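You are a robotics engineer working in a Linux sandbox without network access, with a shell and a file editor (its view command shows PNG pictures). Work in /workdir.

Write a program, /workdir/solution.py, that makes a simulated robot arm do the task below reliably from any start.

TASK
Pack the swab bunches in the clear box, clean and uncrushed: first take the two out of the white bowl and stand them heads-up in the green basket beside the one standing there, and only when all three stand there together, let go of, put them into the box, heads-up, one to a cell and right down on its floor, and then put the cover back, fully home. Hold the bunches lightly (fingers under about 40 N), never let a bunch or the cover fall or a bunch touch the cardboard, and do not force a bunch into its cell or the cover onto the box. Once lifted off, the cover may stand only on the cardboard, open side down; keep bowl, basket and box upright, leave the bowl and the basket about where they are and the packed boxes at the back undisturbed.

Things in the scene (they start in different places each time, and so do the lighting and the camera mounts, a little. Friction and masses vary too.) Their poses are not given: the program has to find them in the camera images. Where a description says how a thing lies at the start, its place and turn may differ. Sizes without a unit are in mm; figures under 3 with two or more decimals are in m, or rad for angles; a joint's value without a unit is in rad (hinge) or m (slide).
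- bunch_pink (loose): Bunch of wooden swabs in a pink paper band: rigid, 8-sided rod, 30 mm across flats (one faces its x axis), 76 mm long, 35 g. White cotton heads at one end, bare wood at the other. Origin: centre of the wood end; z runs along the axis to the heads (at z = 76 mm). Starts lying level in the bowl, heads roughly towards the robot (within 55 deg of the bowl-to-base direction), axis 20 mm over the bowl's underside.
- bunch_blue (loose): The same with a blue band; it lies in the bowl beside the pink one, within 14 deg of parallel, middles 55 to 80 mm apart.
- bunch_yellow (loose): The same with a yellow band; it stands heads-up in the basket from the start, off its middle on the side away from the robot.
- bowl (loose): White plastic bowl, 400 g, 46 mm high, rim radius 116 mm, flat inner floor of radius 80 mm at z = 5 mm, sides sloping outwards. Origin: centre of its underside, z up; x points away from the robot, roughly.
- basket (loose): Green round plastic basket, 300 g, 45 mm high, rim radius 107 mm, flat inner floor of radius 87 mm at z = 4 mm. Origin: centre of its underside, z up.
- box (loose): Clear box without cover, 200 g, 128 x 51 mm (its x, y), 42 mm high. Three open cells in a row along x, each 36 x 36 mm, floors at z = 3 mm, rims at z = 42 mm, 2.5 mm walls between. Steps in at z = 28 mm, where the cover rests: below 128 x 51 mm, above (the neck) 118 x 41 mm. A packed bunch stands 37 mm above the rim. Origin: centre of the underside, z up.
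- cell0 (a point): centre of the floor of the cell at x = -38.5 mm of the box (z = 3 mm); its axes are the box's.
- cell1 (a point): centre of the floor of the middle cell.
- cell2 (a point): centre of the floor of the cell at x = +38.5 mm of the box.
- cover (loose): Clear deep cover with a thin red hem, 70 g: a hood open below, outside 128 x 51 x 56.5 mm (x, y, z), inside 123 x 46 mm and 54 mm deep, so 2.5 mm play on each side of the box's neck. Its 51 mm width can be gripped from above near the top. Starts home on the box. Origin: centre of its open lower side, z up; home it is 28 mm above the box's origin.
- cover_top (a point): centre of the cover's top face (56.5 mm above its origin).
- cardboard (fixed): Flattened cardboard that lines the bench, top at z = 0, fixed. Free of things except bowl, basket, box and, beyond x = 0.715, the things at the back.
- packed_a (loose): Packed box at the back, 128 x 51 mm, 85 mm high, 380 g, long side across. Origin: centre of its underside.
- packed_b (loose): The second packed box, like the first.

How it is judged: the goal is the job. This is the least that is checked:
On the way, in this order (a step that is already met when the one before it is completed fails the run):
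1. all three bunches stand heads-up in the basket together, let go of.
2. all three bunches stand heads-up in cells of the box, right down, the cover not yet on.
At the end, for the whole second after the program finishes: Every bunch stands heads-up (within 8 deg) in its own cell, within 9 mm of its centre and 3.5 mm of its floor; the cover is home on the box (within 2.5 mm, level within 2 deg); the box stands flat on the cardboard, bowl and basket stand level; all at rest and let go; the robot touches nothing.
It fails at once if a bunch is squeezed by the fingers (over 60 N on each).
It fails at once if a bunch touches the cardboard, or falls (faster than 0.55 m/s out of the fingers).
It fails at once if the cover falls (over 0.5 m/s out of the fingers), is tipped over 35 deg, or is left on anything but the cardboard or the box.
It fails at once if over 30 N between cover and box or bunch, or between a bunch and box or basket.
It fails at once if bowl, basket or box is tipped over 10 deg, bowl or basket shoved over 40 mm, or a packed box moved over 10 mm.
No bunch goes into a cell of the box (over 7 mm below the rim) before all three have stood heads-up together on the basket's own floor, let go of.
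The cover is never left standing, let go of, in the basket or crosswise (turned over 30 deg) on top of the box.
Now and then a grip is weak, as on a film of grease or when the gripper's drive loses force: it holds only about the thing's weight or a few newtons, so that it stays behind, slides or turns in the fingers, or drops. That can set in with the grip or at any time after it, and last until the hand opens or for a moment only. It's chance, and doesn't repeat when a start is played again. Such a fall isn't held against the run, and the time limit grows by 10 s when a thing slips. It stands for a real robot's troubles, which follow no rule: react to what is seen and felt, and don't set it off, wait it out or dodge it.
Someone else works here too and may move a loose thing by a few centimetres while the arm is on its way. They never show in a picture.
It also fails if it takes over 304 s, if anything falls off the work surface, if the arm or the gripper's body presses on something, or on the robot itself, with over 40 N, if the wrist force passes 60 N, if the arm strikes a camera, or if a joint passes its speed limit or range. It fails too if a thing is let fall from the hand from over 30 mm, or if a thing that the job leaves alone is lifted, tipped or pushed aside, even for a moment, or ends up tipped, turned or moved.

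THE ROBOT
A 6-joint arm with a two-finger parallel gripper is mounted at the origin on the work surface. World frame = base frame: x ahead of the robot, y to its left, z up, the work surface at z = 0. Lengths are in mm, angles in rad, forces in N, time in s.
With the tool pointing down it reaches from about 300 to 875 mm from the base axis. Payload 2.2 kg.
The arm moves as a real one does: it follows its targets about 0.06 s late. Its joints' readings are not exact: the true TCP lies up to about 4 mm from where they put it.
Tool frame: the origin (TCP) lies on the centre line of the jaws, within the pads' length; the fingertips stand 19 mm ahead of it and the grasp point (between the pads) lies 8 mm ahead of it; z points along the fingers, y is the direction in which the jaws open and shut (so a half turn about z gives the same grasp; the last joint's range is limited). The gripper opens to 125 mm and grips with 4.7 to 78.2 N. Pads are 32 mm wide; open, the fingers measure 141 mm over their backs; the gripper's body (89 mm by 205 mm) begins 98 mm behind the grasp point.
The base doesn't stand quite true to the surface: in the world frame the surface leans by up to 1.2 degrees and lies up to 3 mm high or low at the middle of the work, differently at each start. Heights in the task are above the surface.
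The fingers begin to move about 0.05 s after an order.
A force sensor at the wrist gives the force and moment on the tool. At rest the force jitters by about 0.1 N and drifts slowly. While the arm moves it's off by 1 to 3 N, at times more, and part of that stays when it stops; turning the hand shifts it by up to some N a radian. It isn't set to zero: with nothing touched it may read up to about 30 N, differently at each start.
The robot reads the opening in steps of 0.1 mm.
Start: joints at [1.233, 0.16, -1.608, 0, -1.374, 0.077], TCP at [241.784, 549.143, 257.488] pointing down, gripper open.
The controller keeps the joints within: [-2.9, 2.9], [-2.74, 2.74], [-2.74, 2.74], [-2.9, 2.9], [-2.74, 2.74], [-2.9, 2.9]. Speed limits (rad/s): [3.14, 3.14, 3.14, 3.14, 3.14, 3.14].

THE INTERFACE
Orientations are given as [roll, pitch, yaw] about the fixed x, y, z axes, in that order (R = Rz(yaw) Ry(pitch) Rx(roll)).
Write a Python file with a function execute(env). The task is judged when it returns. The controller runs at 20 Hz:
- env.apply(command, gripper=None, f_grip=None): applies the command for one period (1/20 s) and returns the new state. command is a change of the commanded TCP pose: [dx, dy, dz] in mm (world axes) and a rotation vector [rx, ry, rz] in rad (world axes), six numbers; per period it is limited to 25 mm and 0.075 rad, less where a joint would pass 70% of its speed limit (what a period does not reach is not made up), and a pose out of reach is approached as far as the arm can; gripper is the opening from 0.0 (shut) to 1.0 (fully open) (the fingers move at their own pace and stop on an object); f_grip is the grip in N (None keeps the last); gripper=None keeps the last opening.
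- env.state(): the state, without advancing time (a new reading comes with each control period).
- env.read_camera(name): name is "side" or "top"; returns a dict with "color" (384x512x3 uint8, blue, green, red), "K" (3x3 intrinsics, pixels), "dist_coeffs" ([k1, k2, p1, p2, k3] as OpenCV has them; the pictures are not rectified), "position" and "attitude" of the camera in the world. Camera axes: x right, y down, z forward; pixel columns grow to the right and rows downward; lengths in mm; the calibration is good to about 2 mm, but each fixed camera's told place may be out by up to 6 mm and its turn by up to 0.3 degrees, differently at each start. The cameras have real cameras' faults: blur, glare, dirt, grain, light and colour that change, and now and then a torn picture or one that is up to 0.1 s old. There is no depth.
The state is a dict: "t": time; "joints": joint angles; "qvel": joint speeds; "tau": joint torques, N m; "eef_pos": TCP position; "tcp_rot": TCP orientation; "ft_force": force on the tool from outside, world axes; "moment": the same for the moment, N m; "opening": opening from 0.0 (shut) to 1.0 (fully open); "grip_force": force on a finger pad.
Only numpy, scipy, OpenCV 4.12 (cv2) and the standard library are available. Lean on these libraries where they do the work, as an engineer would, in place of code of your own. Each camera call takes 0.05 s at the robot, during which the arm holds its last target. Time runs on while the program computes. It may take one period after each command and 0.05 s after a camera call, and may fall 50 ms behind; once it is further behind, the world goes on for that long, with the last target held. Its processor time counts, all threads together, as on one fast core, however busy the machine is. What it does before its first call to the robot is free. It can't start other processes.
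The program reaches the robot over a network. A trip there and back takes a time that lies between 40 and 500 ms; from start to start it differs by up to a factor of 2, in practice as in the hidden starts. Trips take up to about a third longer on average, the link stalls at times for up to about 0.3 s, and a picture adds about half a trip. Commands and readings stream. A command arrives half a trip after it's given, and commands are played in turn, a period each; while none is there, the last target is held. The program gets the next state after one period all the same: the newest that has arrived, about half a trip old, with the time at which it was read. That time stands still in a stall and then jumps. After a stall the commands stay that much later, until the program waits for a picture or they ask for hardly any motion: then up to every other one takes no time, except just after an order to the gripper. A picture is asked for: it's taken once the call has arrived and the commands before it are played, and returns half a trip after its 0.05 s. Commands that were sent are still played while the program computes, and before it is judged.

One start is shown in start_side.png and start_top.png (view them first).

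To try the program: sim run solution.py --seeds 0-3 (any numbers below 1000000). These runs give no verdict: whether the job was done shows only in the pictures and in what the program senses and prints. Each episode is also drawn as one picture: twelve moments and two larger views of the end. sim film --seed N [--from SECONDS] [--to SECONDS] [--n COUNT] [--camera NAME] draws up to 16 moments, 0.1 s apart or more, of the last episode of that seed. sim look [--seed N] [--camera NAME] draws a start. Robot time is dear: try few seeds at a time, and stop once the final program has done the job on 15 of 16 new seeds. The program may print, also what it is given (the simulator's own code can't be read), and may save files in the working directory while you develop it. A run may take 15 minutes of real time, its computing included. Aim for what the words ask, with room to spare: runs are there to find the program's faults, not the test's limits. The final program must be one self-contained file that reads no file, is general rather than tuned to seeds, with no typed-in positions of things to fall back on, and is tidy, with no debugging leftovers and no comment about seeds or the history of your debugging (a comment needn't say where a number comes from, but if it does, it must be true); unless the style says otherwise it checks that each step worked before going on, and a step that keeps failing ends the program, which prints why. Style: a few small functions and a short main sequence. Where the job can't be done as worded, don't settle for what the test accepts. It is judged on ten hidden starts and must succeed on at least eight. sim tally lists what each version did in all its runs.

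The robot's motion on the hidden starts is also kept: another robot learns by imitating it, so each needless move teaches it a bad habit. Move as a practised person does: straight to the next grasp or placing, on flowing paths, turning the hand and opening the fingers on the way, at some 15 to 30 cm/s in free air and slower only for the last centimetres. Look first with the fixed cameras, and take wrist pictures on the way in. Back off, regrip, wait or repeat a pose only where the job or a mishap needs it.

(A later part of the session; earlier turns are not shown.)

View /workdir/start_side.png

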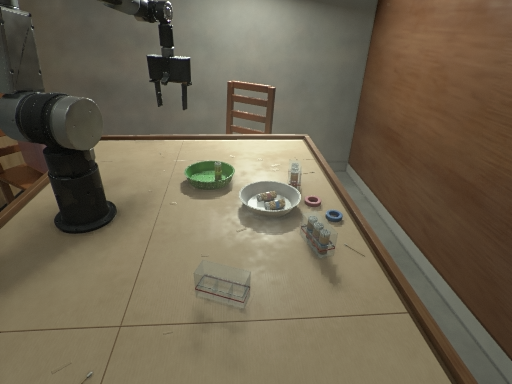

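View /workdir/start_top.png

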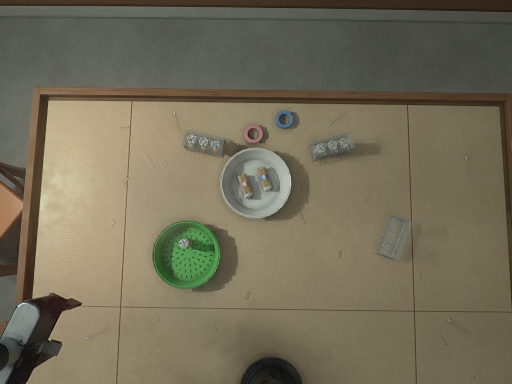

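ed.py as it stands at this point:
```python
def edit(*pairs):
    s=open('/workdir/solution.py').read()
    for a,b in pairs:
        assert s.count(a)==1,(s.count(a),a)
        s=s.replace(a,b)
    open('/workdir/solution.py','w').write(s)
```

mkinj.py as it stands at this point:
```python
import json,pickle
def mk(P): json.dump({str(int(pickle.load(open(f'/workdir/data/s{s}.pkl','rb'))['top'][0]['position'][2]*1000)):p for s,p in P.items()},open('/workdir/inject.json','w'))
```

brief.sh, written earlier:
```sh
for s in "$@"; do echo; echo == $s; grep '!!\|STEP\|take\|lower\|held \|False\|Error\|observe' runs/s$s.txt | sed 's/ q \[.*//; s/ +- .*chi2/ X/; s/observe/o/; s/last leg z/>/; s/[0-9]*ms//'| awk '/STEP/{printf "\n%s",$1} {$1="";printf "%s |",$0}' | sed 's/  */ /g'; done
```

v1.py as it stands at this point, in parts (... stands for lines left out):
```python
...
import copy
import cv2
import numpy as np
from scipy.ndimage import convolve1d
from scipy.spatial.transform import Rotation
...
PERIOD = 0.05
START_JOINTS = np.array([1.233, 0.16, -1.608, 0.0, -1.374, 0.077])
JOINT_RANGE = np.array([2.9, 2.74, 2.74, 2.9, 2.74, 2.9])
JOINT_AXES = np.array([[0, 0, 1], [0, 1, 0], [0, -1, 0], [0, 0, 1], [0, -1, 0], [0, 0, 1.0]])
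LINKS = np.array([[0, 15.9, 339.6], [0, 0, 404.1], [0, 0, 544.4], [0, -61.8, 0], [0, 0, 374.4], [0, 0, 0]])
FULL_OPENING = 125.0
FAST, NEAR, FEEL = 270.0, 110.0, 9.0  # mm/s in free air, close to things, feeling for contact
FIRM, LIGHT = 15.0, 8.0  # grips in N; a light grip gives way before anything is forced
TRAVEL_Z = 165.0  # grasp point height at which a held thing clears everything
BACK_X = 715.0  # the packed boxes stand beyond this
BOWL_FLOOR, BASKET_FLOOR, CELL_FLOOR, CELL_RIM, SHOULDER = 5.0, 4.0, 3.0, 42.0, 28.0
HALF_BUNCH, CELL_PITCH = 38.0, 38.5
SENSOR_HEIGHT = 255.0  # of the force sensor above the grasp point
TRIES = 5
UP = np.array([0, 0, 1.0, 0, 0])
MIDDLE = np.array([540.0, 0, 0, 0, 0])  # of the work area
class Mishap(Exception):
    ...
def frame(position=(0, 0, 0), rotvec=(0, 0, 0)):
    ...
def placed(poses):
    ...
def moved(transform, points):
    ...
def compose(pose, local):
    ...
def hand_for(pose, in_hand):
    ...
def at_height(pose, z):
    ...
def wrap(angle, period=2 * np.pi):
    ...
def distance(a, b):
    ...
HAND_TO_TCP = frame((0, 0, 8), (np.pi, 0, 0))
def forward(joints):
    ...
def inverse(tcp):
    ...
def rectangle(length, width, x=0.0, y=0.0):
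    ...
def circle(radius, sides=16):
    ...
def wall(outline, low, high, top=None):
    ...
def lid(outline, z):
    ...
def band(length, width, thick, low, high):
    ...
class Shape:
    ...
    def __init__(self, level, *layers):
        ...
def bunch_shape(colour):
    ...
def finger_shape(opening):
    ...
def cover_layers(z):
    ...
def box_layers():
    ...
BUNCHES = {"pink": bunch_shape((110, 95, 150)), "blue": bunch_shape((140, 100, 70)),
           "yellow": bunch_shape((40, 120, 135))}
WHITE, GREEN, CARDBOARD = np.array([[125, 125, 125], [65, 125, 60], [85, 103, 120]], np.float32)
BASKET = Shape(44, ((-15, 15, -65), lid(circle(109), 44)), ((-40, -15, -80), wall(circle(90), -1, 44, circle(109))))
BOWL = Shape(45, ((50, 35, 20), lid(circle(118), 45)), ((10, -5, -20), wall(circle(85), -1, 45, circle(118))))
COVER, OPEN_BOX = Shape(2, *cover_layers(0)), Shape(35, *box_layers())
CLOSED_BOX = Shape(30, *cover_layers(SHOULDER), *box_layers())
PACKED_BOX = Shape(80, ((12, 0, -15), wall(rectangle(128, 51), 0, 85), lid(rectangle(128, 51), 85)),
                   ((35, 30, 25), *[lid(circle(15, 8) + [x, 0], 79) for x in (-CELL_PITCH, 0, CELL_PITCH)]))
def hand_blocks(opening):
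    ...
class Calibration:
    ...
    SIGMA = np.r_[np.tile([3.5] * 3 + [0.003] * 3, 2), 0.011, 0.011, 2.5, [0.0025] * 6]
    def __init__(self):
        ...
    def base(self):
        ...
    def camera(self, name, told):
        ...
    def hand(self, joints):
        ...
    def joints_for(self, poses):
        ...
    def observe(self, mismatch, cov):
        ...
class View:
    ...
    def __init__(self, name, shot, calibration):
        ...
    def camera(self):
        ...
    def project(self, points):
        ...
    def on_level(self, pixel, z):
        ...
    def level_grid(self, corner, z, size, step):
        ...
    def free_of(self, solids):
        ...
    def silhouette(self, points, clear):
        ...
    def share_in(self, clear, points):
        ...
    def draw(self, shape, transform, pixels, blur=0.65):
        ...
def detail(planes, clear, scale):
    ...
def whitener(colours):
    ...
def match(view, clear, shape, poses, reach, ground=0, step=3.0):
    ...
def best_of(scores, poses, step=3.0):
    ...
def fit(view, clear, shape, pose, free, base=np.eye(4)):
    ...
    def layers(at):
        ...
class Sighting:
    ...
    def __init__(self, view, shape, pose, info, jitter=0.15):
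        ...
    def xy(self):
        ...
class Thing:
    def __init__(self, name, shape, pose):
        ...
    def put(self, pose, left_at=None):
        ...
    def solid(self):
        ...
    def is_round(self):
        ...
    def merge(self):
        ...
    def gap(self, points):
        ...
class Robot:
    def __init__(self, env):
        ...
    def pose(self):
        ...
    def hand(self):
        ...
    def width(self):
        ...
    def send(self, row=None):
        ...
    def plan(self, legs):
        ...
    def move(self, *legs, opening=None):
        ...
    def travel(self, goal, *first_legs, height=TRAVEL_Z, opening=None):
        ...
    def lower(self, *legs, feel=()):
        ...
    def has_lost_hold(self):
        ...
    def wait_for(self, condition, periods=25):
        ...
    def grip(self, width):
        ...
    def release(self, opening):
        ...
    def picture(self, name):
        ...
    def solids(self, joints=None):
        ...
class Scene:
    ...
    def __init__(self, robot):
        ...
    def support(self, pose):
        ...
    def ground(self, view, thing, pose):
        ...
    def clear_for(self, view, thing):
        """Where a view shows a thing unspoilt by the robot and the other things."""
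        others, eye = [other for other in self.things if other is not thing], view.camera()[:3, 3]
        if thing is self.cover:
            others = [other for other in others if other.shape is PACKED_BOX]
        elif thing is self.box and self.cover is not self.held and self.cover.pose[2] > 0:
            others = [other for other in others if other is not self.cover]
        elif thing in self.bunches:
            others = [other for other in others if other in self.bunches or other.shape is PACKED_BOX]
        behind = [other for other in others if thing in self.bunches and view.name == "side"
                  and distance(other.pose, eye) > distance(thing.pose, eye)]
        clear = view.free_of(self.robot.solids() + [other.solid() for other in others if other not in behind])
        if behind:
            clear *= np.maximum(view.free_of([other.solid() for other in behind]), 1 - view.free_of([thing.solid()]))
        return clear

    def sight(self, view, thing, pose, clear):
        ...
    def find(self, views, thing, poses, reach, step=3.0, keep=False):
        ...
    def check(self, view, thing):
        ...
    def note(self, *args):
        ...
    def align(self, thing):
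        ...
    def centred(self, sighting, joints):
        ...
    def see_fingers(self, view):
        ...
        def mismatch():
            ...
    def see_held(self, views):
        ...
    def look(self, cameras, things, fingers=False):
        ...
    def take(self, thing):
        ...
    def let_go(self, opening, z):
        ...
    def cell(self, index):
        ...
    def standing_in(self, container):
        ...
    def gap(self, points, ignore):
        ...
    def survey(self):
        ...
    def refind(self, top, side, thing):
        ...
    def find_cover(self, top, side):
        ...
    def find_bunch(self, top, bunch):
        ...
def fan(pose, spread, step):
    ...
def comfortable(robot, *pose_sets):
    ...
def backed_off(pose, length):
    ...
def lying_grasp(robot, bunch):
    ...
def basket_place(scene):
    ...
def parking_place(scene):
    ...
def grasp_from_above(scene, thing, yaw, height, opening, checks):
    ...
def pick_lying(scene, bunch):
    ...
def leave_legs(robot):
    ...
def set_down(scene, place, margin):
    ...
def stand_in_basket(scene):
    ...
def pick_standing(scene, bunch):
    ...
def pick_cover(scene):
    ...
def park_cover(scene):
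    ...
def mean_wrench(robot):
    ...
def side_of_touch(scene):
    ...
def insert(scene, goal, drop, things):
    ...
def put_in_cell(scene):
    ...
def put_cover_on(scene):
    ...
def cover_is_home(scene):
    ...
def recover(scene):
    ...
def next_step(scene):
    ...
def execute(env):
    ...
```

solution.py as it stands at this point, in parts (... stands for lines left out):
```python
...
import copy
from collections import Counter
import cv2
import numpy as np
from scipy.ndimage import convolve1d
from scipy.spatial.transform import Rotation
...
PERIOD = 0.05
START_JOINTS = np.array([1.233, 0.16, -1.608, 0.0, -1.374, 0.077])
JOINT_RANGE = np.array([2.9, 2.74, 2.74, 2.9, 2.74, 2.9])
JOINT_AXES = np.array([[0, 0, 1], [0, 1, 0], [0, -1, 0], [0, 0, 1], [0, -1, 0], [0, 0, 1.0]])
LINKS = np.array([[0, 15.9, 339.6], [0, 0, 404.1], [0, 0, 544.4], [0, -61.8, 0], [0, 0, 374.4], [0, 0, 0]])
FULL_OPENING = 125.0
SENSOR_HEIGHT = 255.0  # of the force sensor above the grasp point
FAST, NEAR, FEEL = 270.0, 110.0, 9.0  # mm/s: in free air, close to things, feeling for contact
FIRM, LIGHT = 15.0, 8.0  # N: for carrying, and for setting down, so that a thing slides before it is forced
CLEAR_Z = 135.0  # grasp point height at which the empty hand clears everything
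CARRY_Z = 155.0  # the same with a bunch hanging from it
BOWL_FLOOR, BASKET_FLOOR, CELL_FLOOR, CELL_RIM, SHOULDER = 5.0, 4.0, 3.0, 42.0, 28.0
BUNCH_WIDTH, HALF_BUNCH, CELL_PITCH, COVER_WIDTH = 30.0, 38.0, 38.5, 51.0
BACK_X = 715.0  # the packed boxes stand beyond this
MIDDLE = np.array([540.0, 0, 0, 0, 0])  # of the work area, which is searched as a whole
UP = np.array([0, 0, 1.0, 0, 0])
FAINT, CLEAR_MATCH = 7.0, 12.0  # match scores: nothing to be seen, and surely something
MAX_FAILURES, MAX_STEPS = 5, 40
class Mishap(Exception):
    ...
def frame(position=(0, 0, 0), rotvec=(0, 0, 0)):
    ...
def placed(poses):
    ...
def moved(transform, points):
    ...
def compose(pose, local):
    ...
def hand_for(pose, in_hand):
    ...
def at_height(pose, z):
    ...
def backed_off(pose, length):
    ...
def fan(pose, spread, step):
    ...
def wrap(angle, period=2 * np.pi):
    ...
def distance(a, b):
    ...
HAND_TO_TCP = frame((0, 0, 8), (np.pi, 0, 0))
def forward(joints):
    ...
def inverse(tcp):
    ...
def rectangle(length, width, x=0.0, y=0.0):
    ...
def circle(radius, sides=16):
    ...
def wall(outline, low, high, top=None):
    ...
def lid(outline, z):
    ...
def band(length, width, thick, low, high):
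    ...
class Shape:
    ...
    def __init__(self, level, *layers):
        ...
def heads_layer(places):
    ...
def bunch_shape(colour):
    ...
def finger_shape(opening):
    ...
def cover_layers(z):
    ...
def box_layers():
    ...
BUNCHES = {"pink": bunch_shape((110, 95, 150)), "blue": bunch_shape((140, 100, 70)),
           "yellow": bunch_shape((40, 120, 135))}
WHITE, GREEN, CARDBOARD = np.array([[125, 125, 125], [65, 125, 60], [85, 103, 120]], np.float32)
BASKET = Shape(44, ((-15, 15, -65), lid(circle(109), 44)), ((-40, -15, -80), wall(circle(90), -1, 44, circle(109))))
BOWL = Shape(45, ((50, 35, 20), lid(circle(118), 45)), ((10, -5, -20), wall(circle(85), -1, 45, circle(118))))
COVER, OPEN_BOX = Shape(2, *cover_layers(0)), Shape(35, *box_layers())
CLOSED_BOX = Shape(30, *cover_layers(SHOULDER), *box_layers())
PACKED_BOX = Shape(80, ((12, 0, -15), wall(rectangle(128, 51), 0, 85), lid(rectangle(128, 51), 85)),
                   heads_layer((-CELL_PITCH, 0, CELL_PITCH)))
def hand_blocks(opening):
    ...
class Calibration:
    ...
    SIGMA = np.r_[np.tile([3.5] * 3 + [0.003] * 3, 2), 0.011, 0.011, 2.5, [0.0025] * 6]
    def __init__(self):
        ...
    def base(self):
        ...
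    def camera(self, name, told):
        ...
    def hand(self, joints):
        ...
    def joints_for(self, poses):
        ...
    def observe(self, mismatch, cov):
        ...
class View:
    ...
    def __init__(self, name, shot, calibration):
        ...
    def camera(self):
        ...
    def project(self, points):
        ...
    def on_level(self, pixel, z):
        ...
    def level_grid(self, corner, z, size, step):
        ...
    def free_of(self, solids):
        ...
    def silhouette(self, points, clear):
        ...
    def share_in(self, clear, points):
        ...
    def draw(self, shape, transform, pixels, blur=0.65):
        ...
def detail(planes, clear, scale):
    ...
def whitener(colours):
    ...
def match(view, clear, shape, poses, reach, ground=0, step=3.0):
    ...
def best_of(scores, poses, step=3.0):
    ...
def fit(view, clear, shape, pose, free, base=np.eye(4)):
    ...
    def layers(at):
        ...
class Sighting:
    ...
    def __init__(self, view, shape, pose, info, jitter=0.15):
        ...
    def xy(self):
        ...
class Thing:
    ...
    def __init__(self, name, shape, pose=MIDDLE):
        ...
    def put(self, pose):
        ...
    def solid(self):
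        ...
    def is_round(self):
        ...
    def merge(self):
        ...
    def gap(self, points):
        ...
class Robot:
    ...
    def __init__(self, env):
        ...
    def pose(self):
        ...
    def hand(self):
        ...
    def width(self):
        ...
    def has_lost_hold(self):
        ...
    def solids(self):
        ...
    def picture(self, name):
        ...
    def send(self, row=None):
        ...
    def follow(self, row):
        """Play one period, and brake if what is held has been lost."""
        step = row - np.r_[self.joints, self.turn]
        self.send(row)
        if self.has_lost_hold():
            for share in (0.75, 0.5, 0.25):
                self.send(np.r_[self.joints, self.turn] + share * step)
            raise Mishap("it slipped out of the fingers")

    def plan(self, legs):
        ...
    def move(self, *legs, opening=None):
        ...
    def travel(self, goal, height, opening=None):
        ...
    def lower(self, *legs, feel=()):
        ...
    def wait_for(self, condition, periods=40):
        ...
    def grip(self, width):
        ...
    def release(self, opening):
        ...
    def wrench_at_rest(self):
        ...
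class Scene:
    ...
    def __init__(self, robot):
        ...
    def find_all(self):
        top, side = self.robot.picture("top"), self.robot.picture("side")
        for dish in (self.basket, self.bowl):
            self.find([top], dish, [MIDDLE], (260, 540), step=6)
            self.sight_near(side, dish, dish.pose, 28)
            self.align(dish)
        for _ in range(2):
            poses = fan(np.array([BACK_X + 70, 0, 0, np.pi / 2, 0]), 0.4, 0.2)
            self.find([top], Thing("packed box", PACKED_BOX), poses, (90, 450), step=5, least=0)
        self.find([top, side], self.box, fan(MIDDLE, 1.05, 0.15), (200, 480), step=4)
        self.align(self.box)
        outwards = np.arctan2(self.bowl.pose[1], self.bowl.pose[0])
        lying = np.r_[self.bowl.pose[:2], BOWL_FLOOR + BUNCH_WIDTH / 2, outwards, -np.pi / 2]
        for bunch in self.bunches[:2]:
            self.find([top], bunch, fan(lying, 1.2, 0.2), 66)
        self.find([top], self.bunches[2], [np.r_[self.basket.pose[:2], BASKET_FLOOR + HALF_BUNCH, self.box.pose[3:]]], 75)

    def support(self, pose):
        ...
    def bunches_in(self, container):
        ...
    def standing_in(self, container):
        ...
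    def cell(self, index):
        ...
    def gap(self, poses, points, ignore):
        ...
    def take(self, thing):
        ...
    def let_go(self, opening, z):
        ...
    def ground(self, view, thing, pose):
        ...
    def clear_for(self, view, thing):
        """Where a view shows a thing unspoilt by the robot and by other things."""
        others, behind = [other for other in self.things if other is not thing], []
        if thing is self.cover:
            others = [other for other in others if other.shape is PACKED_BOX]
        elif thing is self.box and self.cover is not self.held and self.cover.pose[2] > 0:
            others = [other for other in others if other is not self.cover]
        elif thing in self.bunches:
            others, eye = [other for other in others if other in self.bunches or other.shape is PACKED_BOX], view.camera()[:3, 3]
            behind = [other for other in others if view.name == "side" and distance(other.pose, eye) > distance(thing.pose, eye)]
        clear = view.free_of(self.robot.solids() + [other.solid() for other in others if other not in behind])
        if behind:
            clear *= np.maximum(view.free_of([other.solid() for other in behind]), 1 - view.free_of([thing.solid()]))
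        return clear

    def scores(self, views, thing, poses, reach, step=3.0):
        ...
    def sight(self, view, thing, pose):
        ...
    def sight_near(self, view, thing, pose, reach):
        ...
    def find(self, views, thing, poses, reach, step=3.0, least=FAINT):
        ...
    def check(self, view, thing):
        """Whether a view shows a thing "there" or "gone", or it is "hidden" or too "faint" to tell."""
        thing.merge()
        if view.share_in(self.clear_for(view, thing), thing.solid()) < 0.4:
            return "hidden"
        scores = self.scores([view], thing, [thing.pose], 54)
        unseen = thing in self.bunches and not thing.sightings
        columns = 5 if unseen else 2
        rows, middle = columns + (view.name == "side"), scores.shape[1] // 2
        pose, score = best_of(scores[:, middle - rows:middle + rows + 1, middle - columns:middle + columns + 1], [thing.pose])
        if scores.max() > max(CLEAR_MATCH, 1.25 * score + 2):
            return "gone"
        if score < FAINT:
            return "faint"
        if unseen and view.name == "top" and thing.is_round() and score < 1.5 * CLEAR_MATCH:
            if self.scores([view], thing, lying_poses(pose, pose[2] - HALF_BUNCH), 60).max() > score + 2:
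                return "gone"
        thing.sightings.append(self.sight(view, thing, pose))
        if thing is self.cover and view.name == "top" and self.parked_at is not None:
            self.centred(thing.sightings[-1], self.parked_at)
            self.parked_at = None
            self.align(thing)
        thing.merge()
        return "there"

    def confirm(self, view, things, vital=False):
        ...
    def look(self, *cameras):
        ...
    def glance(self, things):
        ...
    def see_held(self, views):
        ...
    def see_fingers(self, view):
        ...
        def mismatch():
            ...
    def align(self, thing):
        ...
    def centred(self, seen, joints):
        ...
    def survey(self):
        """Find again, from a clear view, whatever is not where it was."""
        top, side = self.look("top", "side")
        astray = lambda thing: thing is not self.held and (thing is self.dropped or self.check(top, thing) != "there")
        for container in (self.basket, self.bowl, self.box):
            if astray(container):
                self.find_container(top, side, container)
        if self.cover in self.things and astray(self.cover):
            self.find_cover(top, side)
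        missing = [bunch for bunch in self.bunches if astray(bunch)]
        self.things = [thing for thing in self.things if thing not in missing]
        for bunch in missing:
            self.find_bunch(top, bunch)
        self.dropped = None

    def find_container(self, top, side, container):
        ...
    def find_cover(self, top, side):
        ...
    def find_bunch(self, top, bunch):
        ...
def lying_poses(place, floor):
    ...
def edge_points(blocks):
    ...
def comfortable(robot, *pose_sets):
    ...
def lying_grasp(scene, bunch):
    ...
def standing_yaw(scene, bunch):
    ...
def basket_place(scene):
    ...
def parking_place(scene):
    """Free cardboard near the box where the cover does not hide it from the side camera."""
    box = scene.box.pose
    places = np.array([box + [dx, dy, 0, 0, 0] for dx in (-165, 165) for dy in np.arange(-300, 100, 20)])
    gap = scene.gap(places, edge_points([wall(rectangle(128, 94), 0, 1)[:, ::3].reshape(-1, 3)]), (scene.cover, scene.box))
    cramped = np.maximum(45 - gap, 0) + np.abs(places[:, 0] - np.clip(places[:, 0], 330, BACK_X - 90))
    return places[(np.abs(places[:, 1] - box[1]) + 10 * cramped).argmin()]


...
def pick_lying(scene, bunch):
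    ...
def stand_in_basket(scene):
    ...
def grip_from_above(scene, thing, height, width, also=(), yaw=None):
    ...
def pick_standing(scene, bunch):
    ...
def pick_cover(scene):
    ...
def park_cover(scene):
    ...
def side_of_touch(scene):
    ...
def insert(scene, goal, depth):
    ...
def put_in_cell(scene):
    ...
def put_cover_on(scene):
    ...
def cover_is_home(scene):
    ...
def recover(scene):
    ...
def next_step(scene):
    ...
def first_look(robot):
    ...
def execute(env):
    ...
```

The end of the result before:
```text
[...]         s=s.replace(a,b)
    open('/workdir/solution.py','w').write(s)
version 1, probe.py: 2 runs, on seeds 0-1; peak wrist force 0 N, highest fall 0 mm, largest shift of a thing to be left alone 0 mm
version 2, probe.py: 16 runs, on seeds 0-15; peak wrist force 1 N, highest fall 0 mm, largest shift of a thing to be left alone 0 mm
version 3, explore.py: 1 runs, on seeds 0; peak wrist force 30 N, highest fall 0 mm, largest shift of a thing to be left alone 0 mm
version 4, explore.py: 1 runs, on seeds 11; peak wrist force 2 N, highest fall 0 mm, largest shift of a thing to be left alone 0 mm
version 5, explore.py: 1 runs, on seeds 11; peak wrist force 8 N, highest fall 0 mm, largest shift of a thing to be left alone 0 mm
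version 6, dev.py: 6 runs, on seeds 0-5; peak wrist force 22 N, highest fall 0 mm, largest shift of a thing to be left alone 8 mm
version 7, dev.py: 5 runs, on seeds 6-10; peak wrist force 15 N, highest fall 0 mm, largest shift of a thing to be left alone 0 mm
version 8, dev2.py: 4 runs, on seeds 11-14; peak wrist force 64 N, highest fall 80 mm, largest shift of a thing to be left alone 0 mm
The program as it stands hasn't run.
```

```bash
cd /workdir && sed -n 810,826p solution.py; echo ......; sed -n '/^def put_in_cell/,$p' solution.py; cat inject.json; bash brief.sh 14; ls pics | tail -30
```

View /workdir/start_top.png

View /workdir/start_side.png

```text
    # Calibrating

    def see_fingers(self, view):
        """Calibrate with the fingers, if the view shows them."""
        robot, joints = self.robot, self.robot.state["joints"]
        shape, clear = finger_shape(robot.width()), view.free_of(robot.solids()[:-2])
        points, pose = moved(robot.hand(), shape.points), np.r_[robot.hand()[:3, 3], robot.turn]
        if view.share_in(clear, points[shape.points[:, 2] < 0]) < 0.45:
            return
        view = view.silhouette(points, clear)
        start, _ = best_of(match(view, clear, shape, [pose], 15), [pose])
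        seen = Sighting(view, shape, *fit(view, clear, shape, start, [0, 1]), jitter=0.35)

        def mismatch():
            x, y, z = self.calibration.hand(joints)[:3, 3]
            return view.on_level(seen.pixel, z + shape.level) - [x, y]

......
def put_in_cell(scene):
    packed = scene.standing_in(scene.box)
    index = max((1, 0, -1), key=lambda i: min([distance(scene.cell(i), bunch.pose) for bunch in packed] + [25]))
    insert(scene, lambda: scene.cell(index), CELL_RIM - CELL_FLOOR)
    scene.let_go(50, CELL_FLOOR + HALF_BUNCH)
    scene.glance(scene.standing_in(scene.basket))


def put_cover_on(scene):
    robot = scene.robot
    insert(scene, lambda: at_height(scene.box.pose, SHOULDER), CELL_RIM - SHOULDER)
    scene.let_go(COVER_WIDTH + 26, SHOULDER)
    robot.move((robot.pose() + 25 * UP, NEAR), (robot.pose() + 75 * UP, FAST))


def cover_is_home(scene):
    """Measure from the side how high and how level the cover's hem sits on the box."""
    side, box, cover = scene.robot.picture("side"), scene.box, scene.cover
    heights = np.arange(SHOULDER, 85, 4)
    scores = [scene.scores([side], cover, [at_height(box.pose, z)], 3).max() for z in heights]
    pose, _ = fit(side, scene.clear_for(side, cover), COVER, heights[np.argmax(scores)] * UP, [0, 2, 4], placed(box.pose))
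    cover.put(compose(box.pose, pose * [1, 1, 1, 1, 0]))
    return pose[2] < SHOULDER + 4 and abs(pose[4]) < 0.06 and abs(pose[0]) < 6


def recover(scene):
    """After a mishap, withdraw to where the arm hides nothing and take stock."""
    robot = scene.robot
    if robot.has_lost_hold():
        lost, scene.held = scene.held, None
        where, start = (scene.calibration.hand(joints)[:3, 3] for joints in (robot.last_held_at, scene.taken_at))
        robot.release(robot.held_width + 22)
        if distance(where, start) < 8 and where[2] < start[2] + 30:  # it stayed behind: simply try again
            lost.put(scene.taken_from)
            return
        lost.put(np.r_[where[:2], 0, robot.turn[0], 0])
        scene.dropped = lost
    elif not scene.held and robot.opening == 0:
        robot.release(max(robot.width() + 22, 50))
    pose = robot.pose()
    robot.travel(np.r_[300, pose[1], 200, pose[3:] if scene.held else (np.clip(pose[3], -1.5, 1.5), 0)], CARRY_Z + 20)
    scene.survey()


def next_step(scene):
    """The step that the state of things calls for, with its arguments, or None when the job is done."""
    held, cover = scene.held, scene.cover
    standing, packed = scene.standing_in(scene.basket), scene.standing_in(scene.box)
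    strays = [bunch for bunch in scene.bunches if bunch not in standing + packed and bunch is not held]
    box_is_open = cover in scene.things and cover.pose[2] == 0
    if held is cover:
        return (put_cover_on if len(packed) == 3 else park_cover,)
    if held:
        return (put_in_cell if box_is_open and abs(scene.in_hand[4]) < 0.6 else stand_in_basket,)
    if strays:
        stray = min(strays, key=lambda bunch: distance(bunch.pose, scene.robot.pose()))
        return pick_standing if stray.is_round() else pick_lying, stray
    if standing and box_is_open:
        return pick_standing, min(standing, key=lambda bunch: bunch.pose[1])
    if standing or box_is_open or not cover_is_home(scene):
        return (pick_cover,)
    return None


def first_look(robot):
    """The scene as the fixed cameras show it; poor pictures are taken again."""
    for _ in range(MAX_FAILURES):
        robot.calibration = Calibration()
        scene = Scene(robot)
        try:
            scene.find_all()
            return scene
        except Mishap as mishap:
            print(f"first look: {mishap}")
    return None


def execute(env):
    scene = first_look(Robot(env))
    if scene is None:
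        return print("Stopped: the things cannot be found.")
    failures, troubled = Counter(), False
    for _ in range(MAX_STEPS):
        step = (recover,) if troubled else next_step(scene)
        if step is None:
            return print("Done: the bunches are packed and the cover is home.")
        action, *arguments = step
        try:
            action(scene, *arguments)
            troubled = False
        except Mishap as mishap:
            print(f"{env.state()['t']:.0f} s, {action.__name__}: {mishap}")
            failures[action] += 1
            if failures[action] == MAX_FAILURES:
                return print(f"Stopped: {action.__name__} keeps failing.")
            troubled = True
    print("Stopped: the job makes no headway.")
{"1239223": {"insert1": ["off", 4.5, 0], "insert2": ["off", 0, 4.5], "insert3": ["off", -4, -4], "insert4": ["off", 0, 4]}, "1225050": {"stand_in_basket1": ["drop", 30], "put_in_cell2": ["drop", 38], "insert5": ["off", 4, 0]}, "1240396": {"stand_in_basket2": ["drop", 75], "park_cover1": ["drop", 22], "put_cover_on1": ["drop", 42]}, "1228741": {"pick_lying1": ["shift", "bowl", 20, 25], "stand_in_basket2": ["shift", "basket", -25, 20], "pick_cover1": ["shift", "box", 10, -30], "pick_standing2": ["shift", "arg", 0, 25], "put_in_cell3": ["shift", "box", 30, 10], "pick_cover3": ["shift", "cover", -20, 20]}}
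== 14
 find basket [472.19 360.15 0. 0. 0. ] [42.7, 59.5] | find bowl [514.37 82.9 0. 0. 0. ] [57.8, 37.9, 54.0] | find packed box [ 761.25 -156.86 0. 1.82 0. ] [35.3, 23.9, 40.3] | find packed box [739.17 210.74 0. 1.24 0. ] [21.1, 41.9] | find box [ 624.46 -212.38 0. 0.05 0. ] [61.1, 43.0, 54.2] | find pink [506.75 117.23 20. 0.47 -1.57] [21.9, 28.1] | find blue [535.39 59.79 20. 0.37 -1.57] [24.9, 28.4] | find yellow [511.77 379.01 42. 0.05 0. ] [20.2, 24.1] |
0.9 STEP pick_lying ['pink'] | check top pink gone [526.75 142.23 20. 26.91 -90.01] [6.3] | !! 4 s, pick_lying: pink is not where it was | check top bowl gone [533.93 108.88 0. 0. 0. ] [-0.9] | find bowl [514.56 81.35 0. 0. 0. ] [48.9, 78.8, 63.6, 37.9] |
6.5 STEP pick_lying ['pink'] | lower False [493.99 107.92 27. 27.22 -33. ] > 27.0 | take pink [ 8.77 0. -14.04 0. -57. ] w 29.9 |
10.1 STEP stand_in_basket [] | held [ 8.77 0. -14.04 0. -57. ] | lower True [422.8 375.64 60.14 128.77 57. ] > 50.0 |
15.8 STEP pick_lying ['blue'] | lower False [521.87 51.8 27. 21.13 -33. ] > 27.0 | take blue [ 8.77 0. -14.04 0. -57. ] w 29.9 |
21.4 STEP stand_in_basket [] | held [ 8.58 0. -20.28 0. -58.64] | check side basket gone [447.77 377.16 0. 0. 0. ] [1.9] | !! 25 s, stand_in_basket: basket is not where it was | held [ 8.58 0. -20.28 0. -58.64] | find basket [472.2 356.82 0. 0. 0. ] [13.1, 40.4, 16.3, 45.9] | !! 27 s, recover: pink is not to be seen | held [ 8.58 0. -20.28 0. -58.64] | find basket [472.32 356.74 0. 0. 0. ] [13.1, 49.4, 16.4, 52.6] | !! 28 s, recover: pink is not to be seen | held [ 8.58 0. -20.28 0. -58.64] | find basket [472.36 356.74 0. 0. 0. ] [13.0, 49.6, 16.2, 52.7] | !! 30 s, recover: pink is not to be seen | held [ 8.58 0. -20.28 0. -58.64] | find basket [472.47 356.73 0. 0. 0. ] [12.8, 49.7, 16.2, 52.9] | !! 31 s, recover: pink is not to be seen | held [ 8.58 0. -20.28 0. -58.64] | find basket [472.44 356.7 0. 0. 0. ] [13.1, 49.4, 16.4, 52.8] | !! 33 s, recover: pink is not to be seen | !! Stopped: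 recover keeps failing. |film_19_0.png
film_20_11.png
film_21_11.png
film_22_0.png
film_27_1.png
film_27_2.png
film_27_3.png
film_27_4.png
film_27_5.png
film_32_10.png
film_32_6.png
film_32_7.png
film_32_8.png
film_32_9.png
film_36_11.png
film_36_12.png
film_36_13.png
film_36_14.png
look_1.png
look_2.png
look_3.png
look_4.png
look_5.png
look_6.png
look_7.png
look_8.png
part_0_13.png
part_1_13.png
part_2_14.png
part_3_12.png
```

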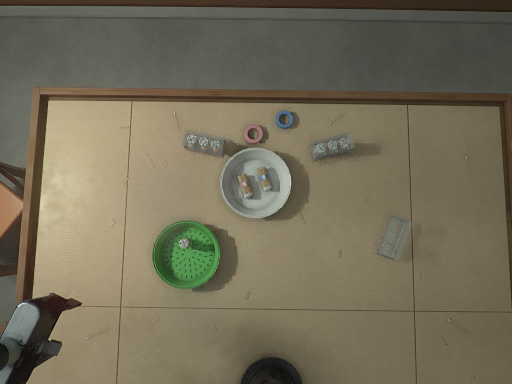

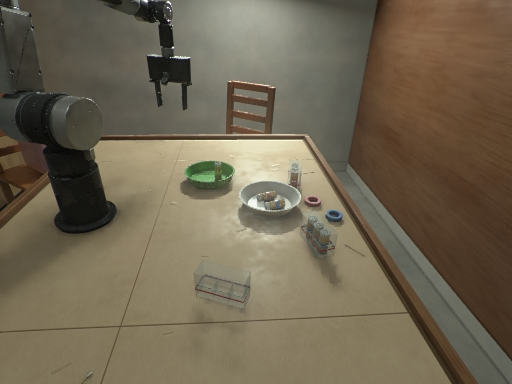

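```bash
cd /workdir && python3 - <<'P'
from ed import edit
edit(('''        """Play one period, and brake if what is held has been lost."""
''','''        """Play one period. If what is held has been lost, brake, or stop dead when low enough to hit it."""
'''),
('''            for share in (0.75, 0.5, 0.25):
''','''            for share in (0.75, 0.5, 0.25) if self.pose()[2] > CLEAR_Z else ():
'''),
('''        astray = lambda thing: thing is not self.held and (thing is self.dropped or self.check(top, thing) != "there")
''','''
        def astray(thing):
            return thing is self.dropped or thing is not self.held and self.check(top, thing) in ("gone", "faint")

'''),
('''    pose = robot.pose()
    robot.travel(np.r_[300, pose[1], 200, pose[3:] if scene.held else (np.clip(pose[3], -1.5, 1.5), 0)], CARRY_Z + 20)
''','''    _, y, _, yaw, _ = robot.pose()
    robot.travel(np.array([300, y, 200, np.clip(yaw, -1.5, 1.5), 0]), CARRY_Z + 20)
'''),
('''        self.find([top], self.bunches[2], [np.r_[self.basket.pose[:2], BASKET_FLOOR + HALF_BUNCH, self.box.pose[3:]]], 75)
''','''        standing = np.r_[self.basket.pose[:2], BASKET_FLOOR + HALF_BUNCH, self.box.pose[3:]]
        self.find([top], self.bunches[2], [standing], 75)
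'''),
('''            others, eye = [other for other in others if other in self.bunches or other.shape is PACKED_BOX], view.camera()[:3, 3]
            behind = [other for other in others if view.name == "side" and distance(other.pose, eye) > distance(thing.pose, eye)]
''','''            others = [other for other in others if other in self.bunches or other.shape is PACKED_BOX]
            if view.name == "side":
                eye = view.camera()[:3, 3]
                behind = [other for other in others if distance(other.pose, eye) > distance(thing.pose, eye)]
'''),
('''        pose, score = best_of(scores[:, middle - rows:middle + rows + 1, middle - columns:middle + columns + 1], [thing.pose])
''','''        nearby = scores[:, middle - rows:middle + rows + 1, middle - columns:middle + columns + 1]
        pose, score = best_of(nearby, [thing.pose])
'''),
('''    gap = scene.gap(places, edge_points([wall(rectangle(128, 94), 0, 1)[:, ::3].reshape(-1, 3)]), (scene.cover, scene.box))
''','''    footprint = edge_points([wall(rectangle(128, 94), 0, 1)[:, ::3].reshape(-1, 3)])
    gap = scene.gap(places, footprint, (scene.cover, scene.box))
'''),
('''    pose, _ = fit(side, scene.clear_for(side, cover), COVER, heights[np.argmax(scores)] * UP, [0, 2, 4], placed(box.pose))
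''','''    start = heights[np.argmax(scores)] * UP
    pose, _ = fit(side, scene.clear_for(side, cover), COVER, start, [0, 2, 4], placed(box.pose))
'''))
from mkinj import mk
mk({13:{"park_cover1": ["drop", 6], "put_cover_on1": ["drop", 42]},
14:{"stand_in_basket2": ["shift", "basket", -25, 20], "pick_cover1": ["shift", "box", 10, -30], "pick_standing2": ["shift", "arg", 0, 25], "put_in_cell3": ["shift", "box", 30, 10], "pick_cover3": ["shift", "cover", -20, 20]}})
P
awk 'length>120{print FILENAME": "FNR}' solution.py
cat > t11.py <<'P'
import numpy as np, solution as S
class E:
    def state(s): return {}
r=S.Robot(E()); rng=np.random.default_rng(0); bad=n=0
r.move=lambda *l,opening=None:r.plan(l)
for _ in range(1500):
    p=np.array([rng.uniform(380,680),rng.uniform(-420,420),rng.choice([60,155]),0,rng.uniform(-1.2,1.2)]);p[3]=np.arctan2(p[1],p[0])+rng.uniform(-2.2,2.2)
    j,g=S.comfortable(r,p[None],p[None]*[1,1,0,1,1]+155*S.UP)
    if not g[0]: continue
    r.joints,r.turn,r.held_width=j[0],p[3:],30;n+=1
    try: r.travel(np.array([300,p[1],200,np.clip(p[3],-1.5,1.5),0]),175)
    except S.Mishap: bad+=1;print(p.round(2))
print(bad,n)
P
python3 t11.py | tail
```

```text
0 1349
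```

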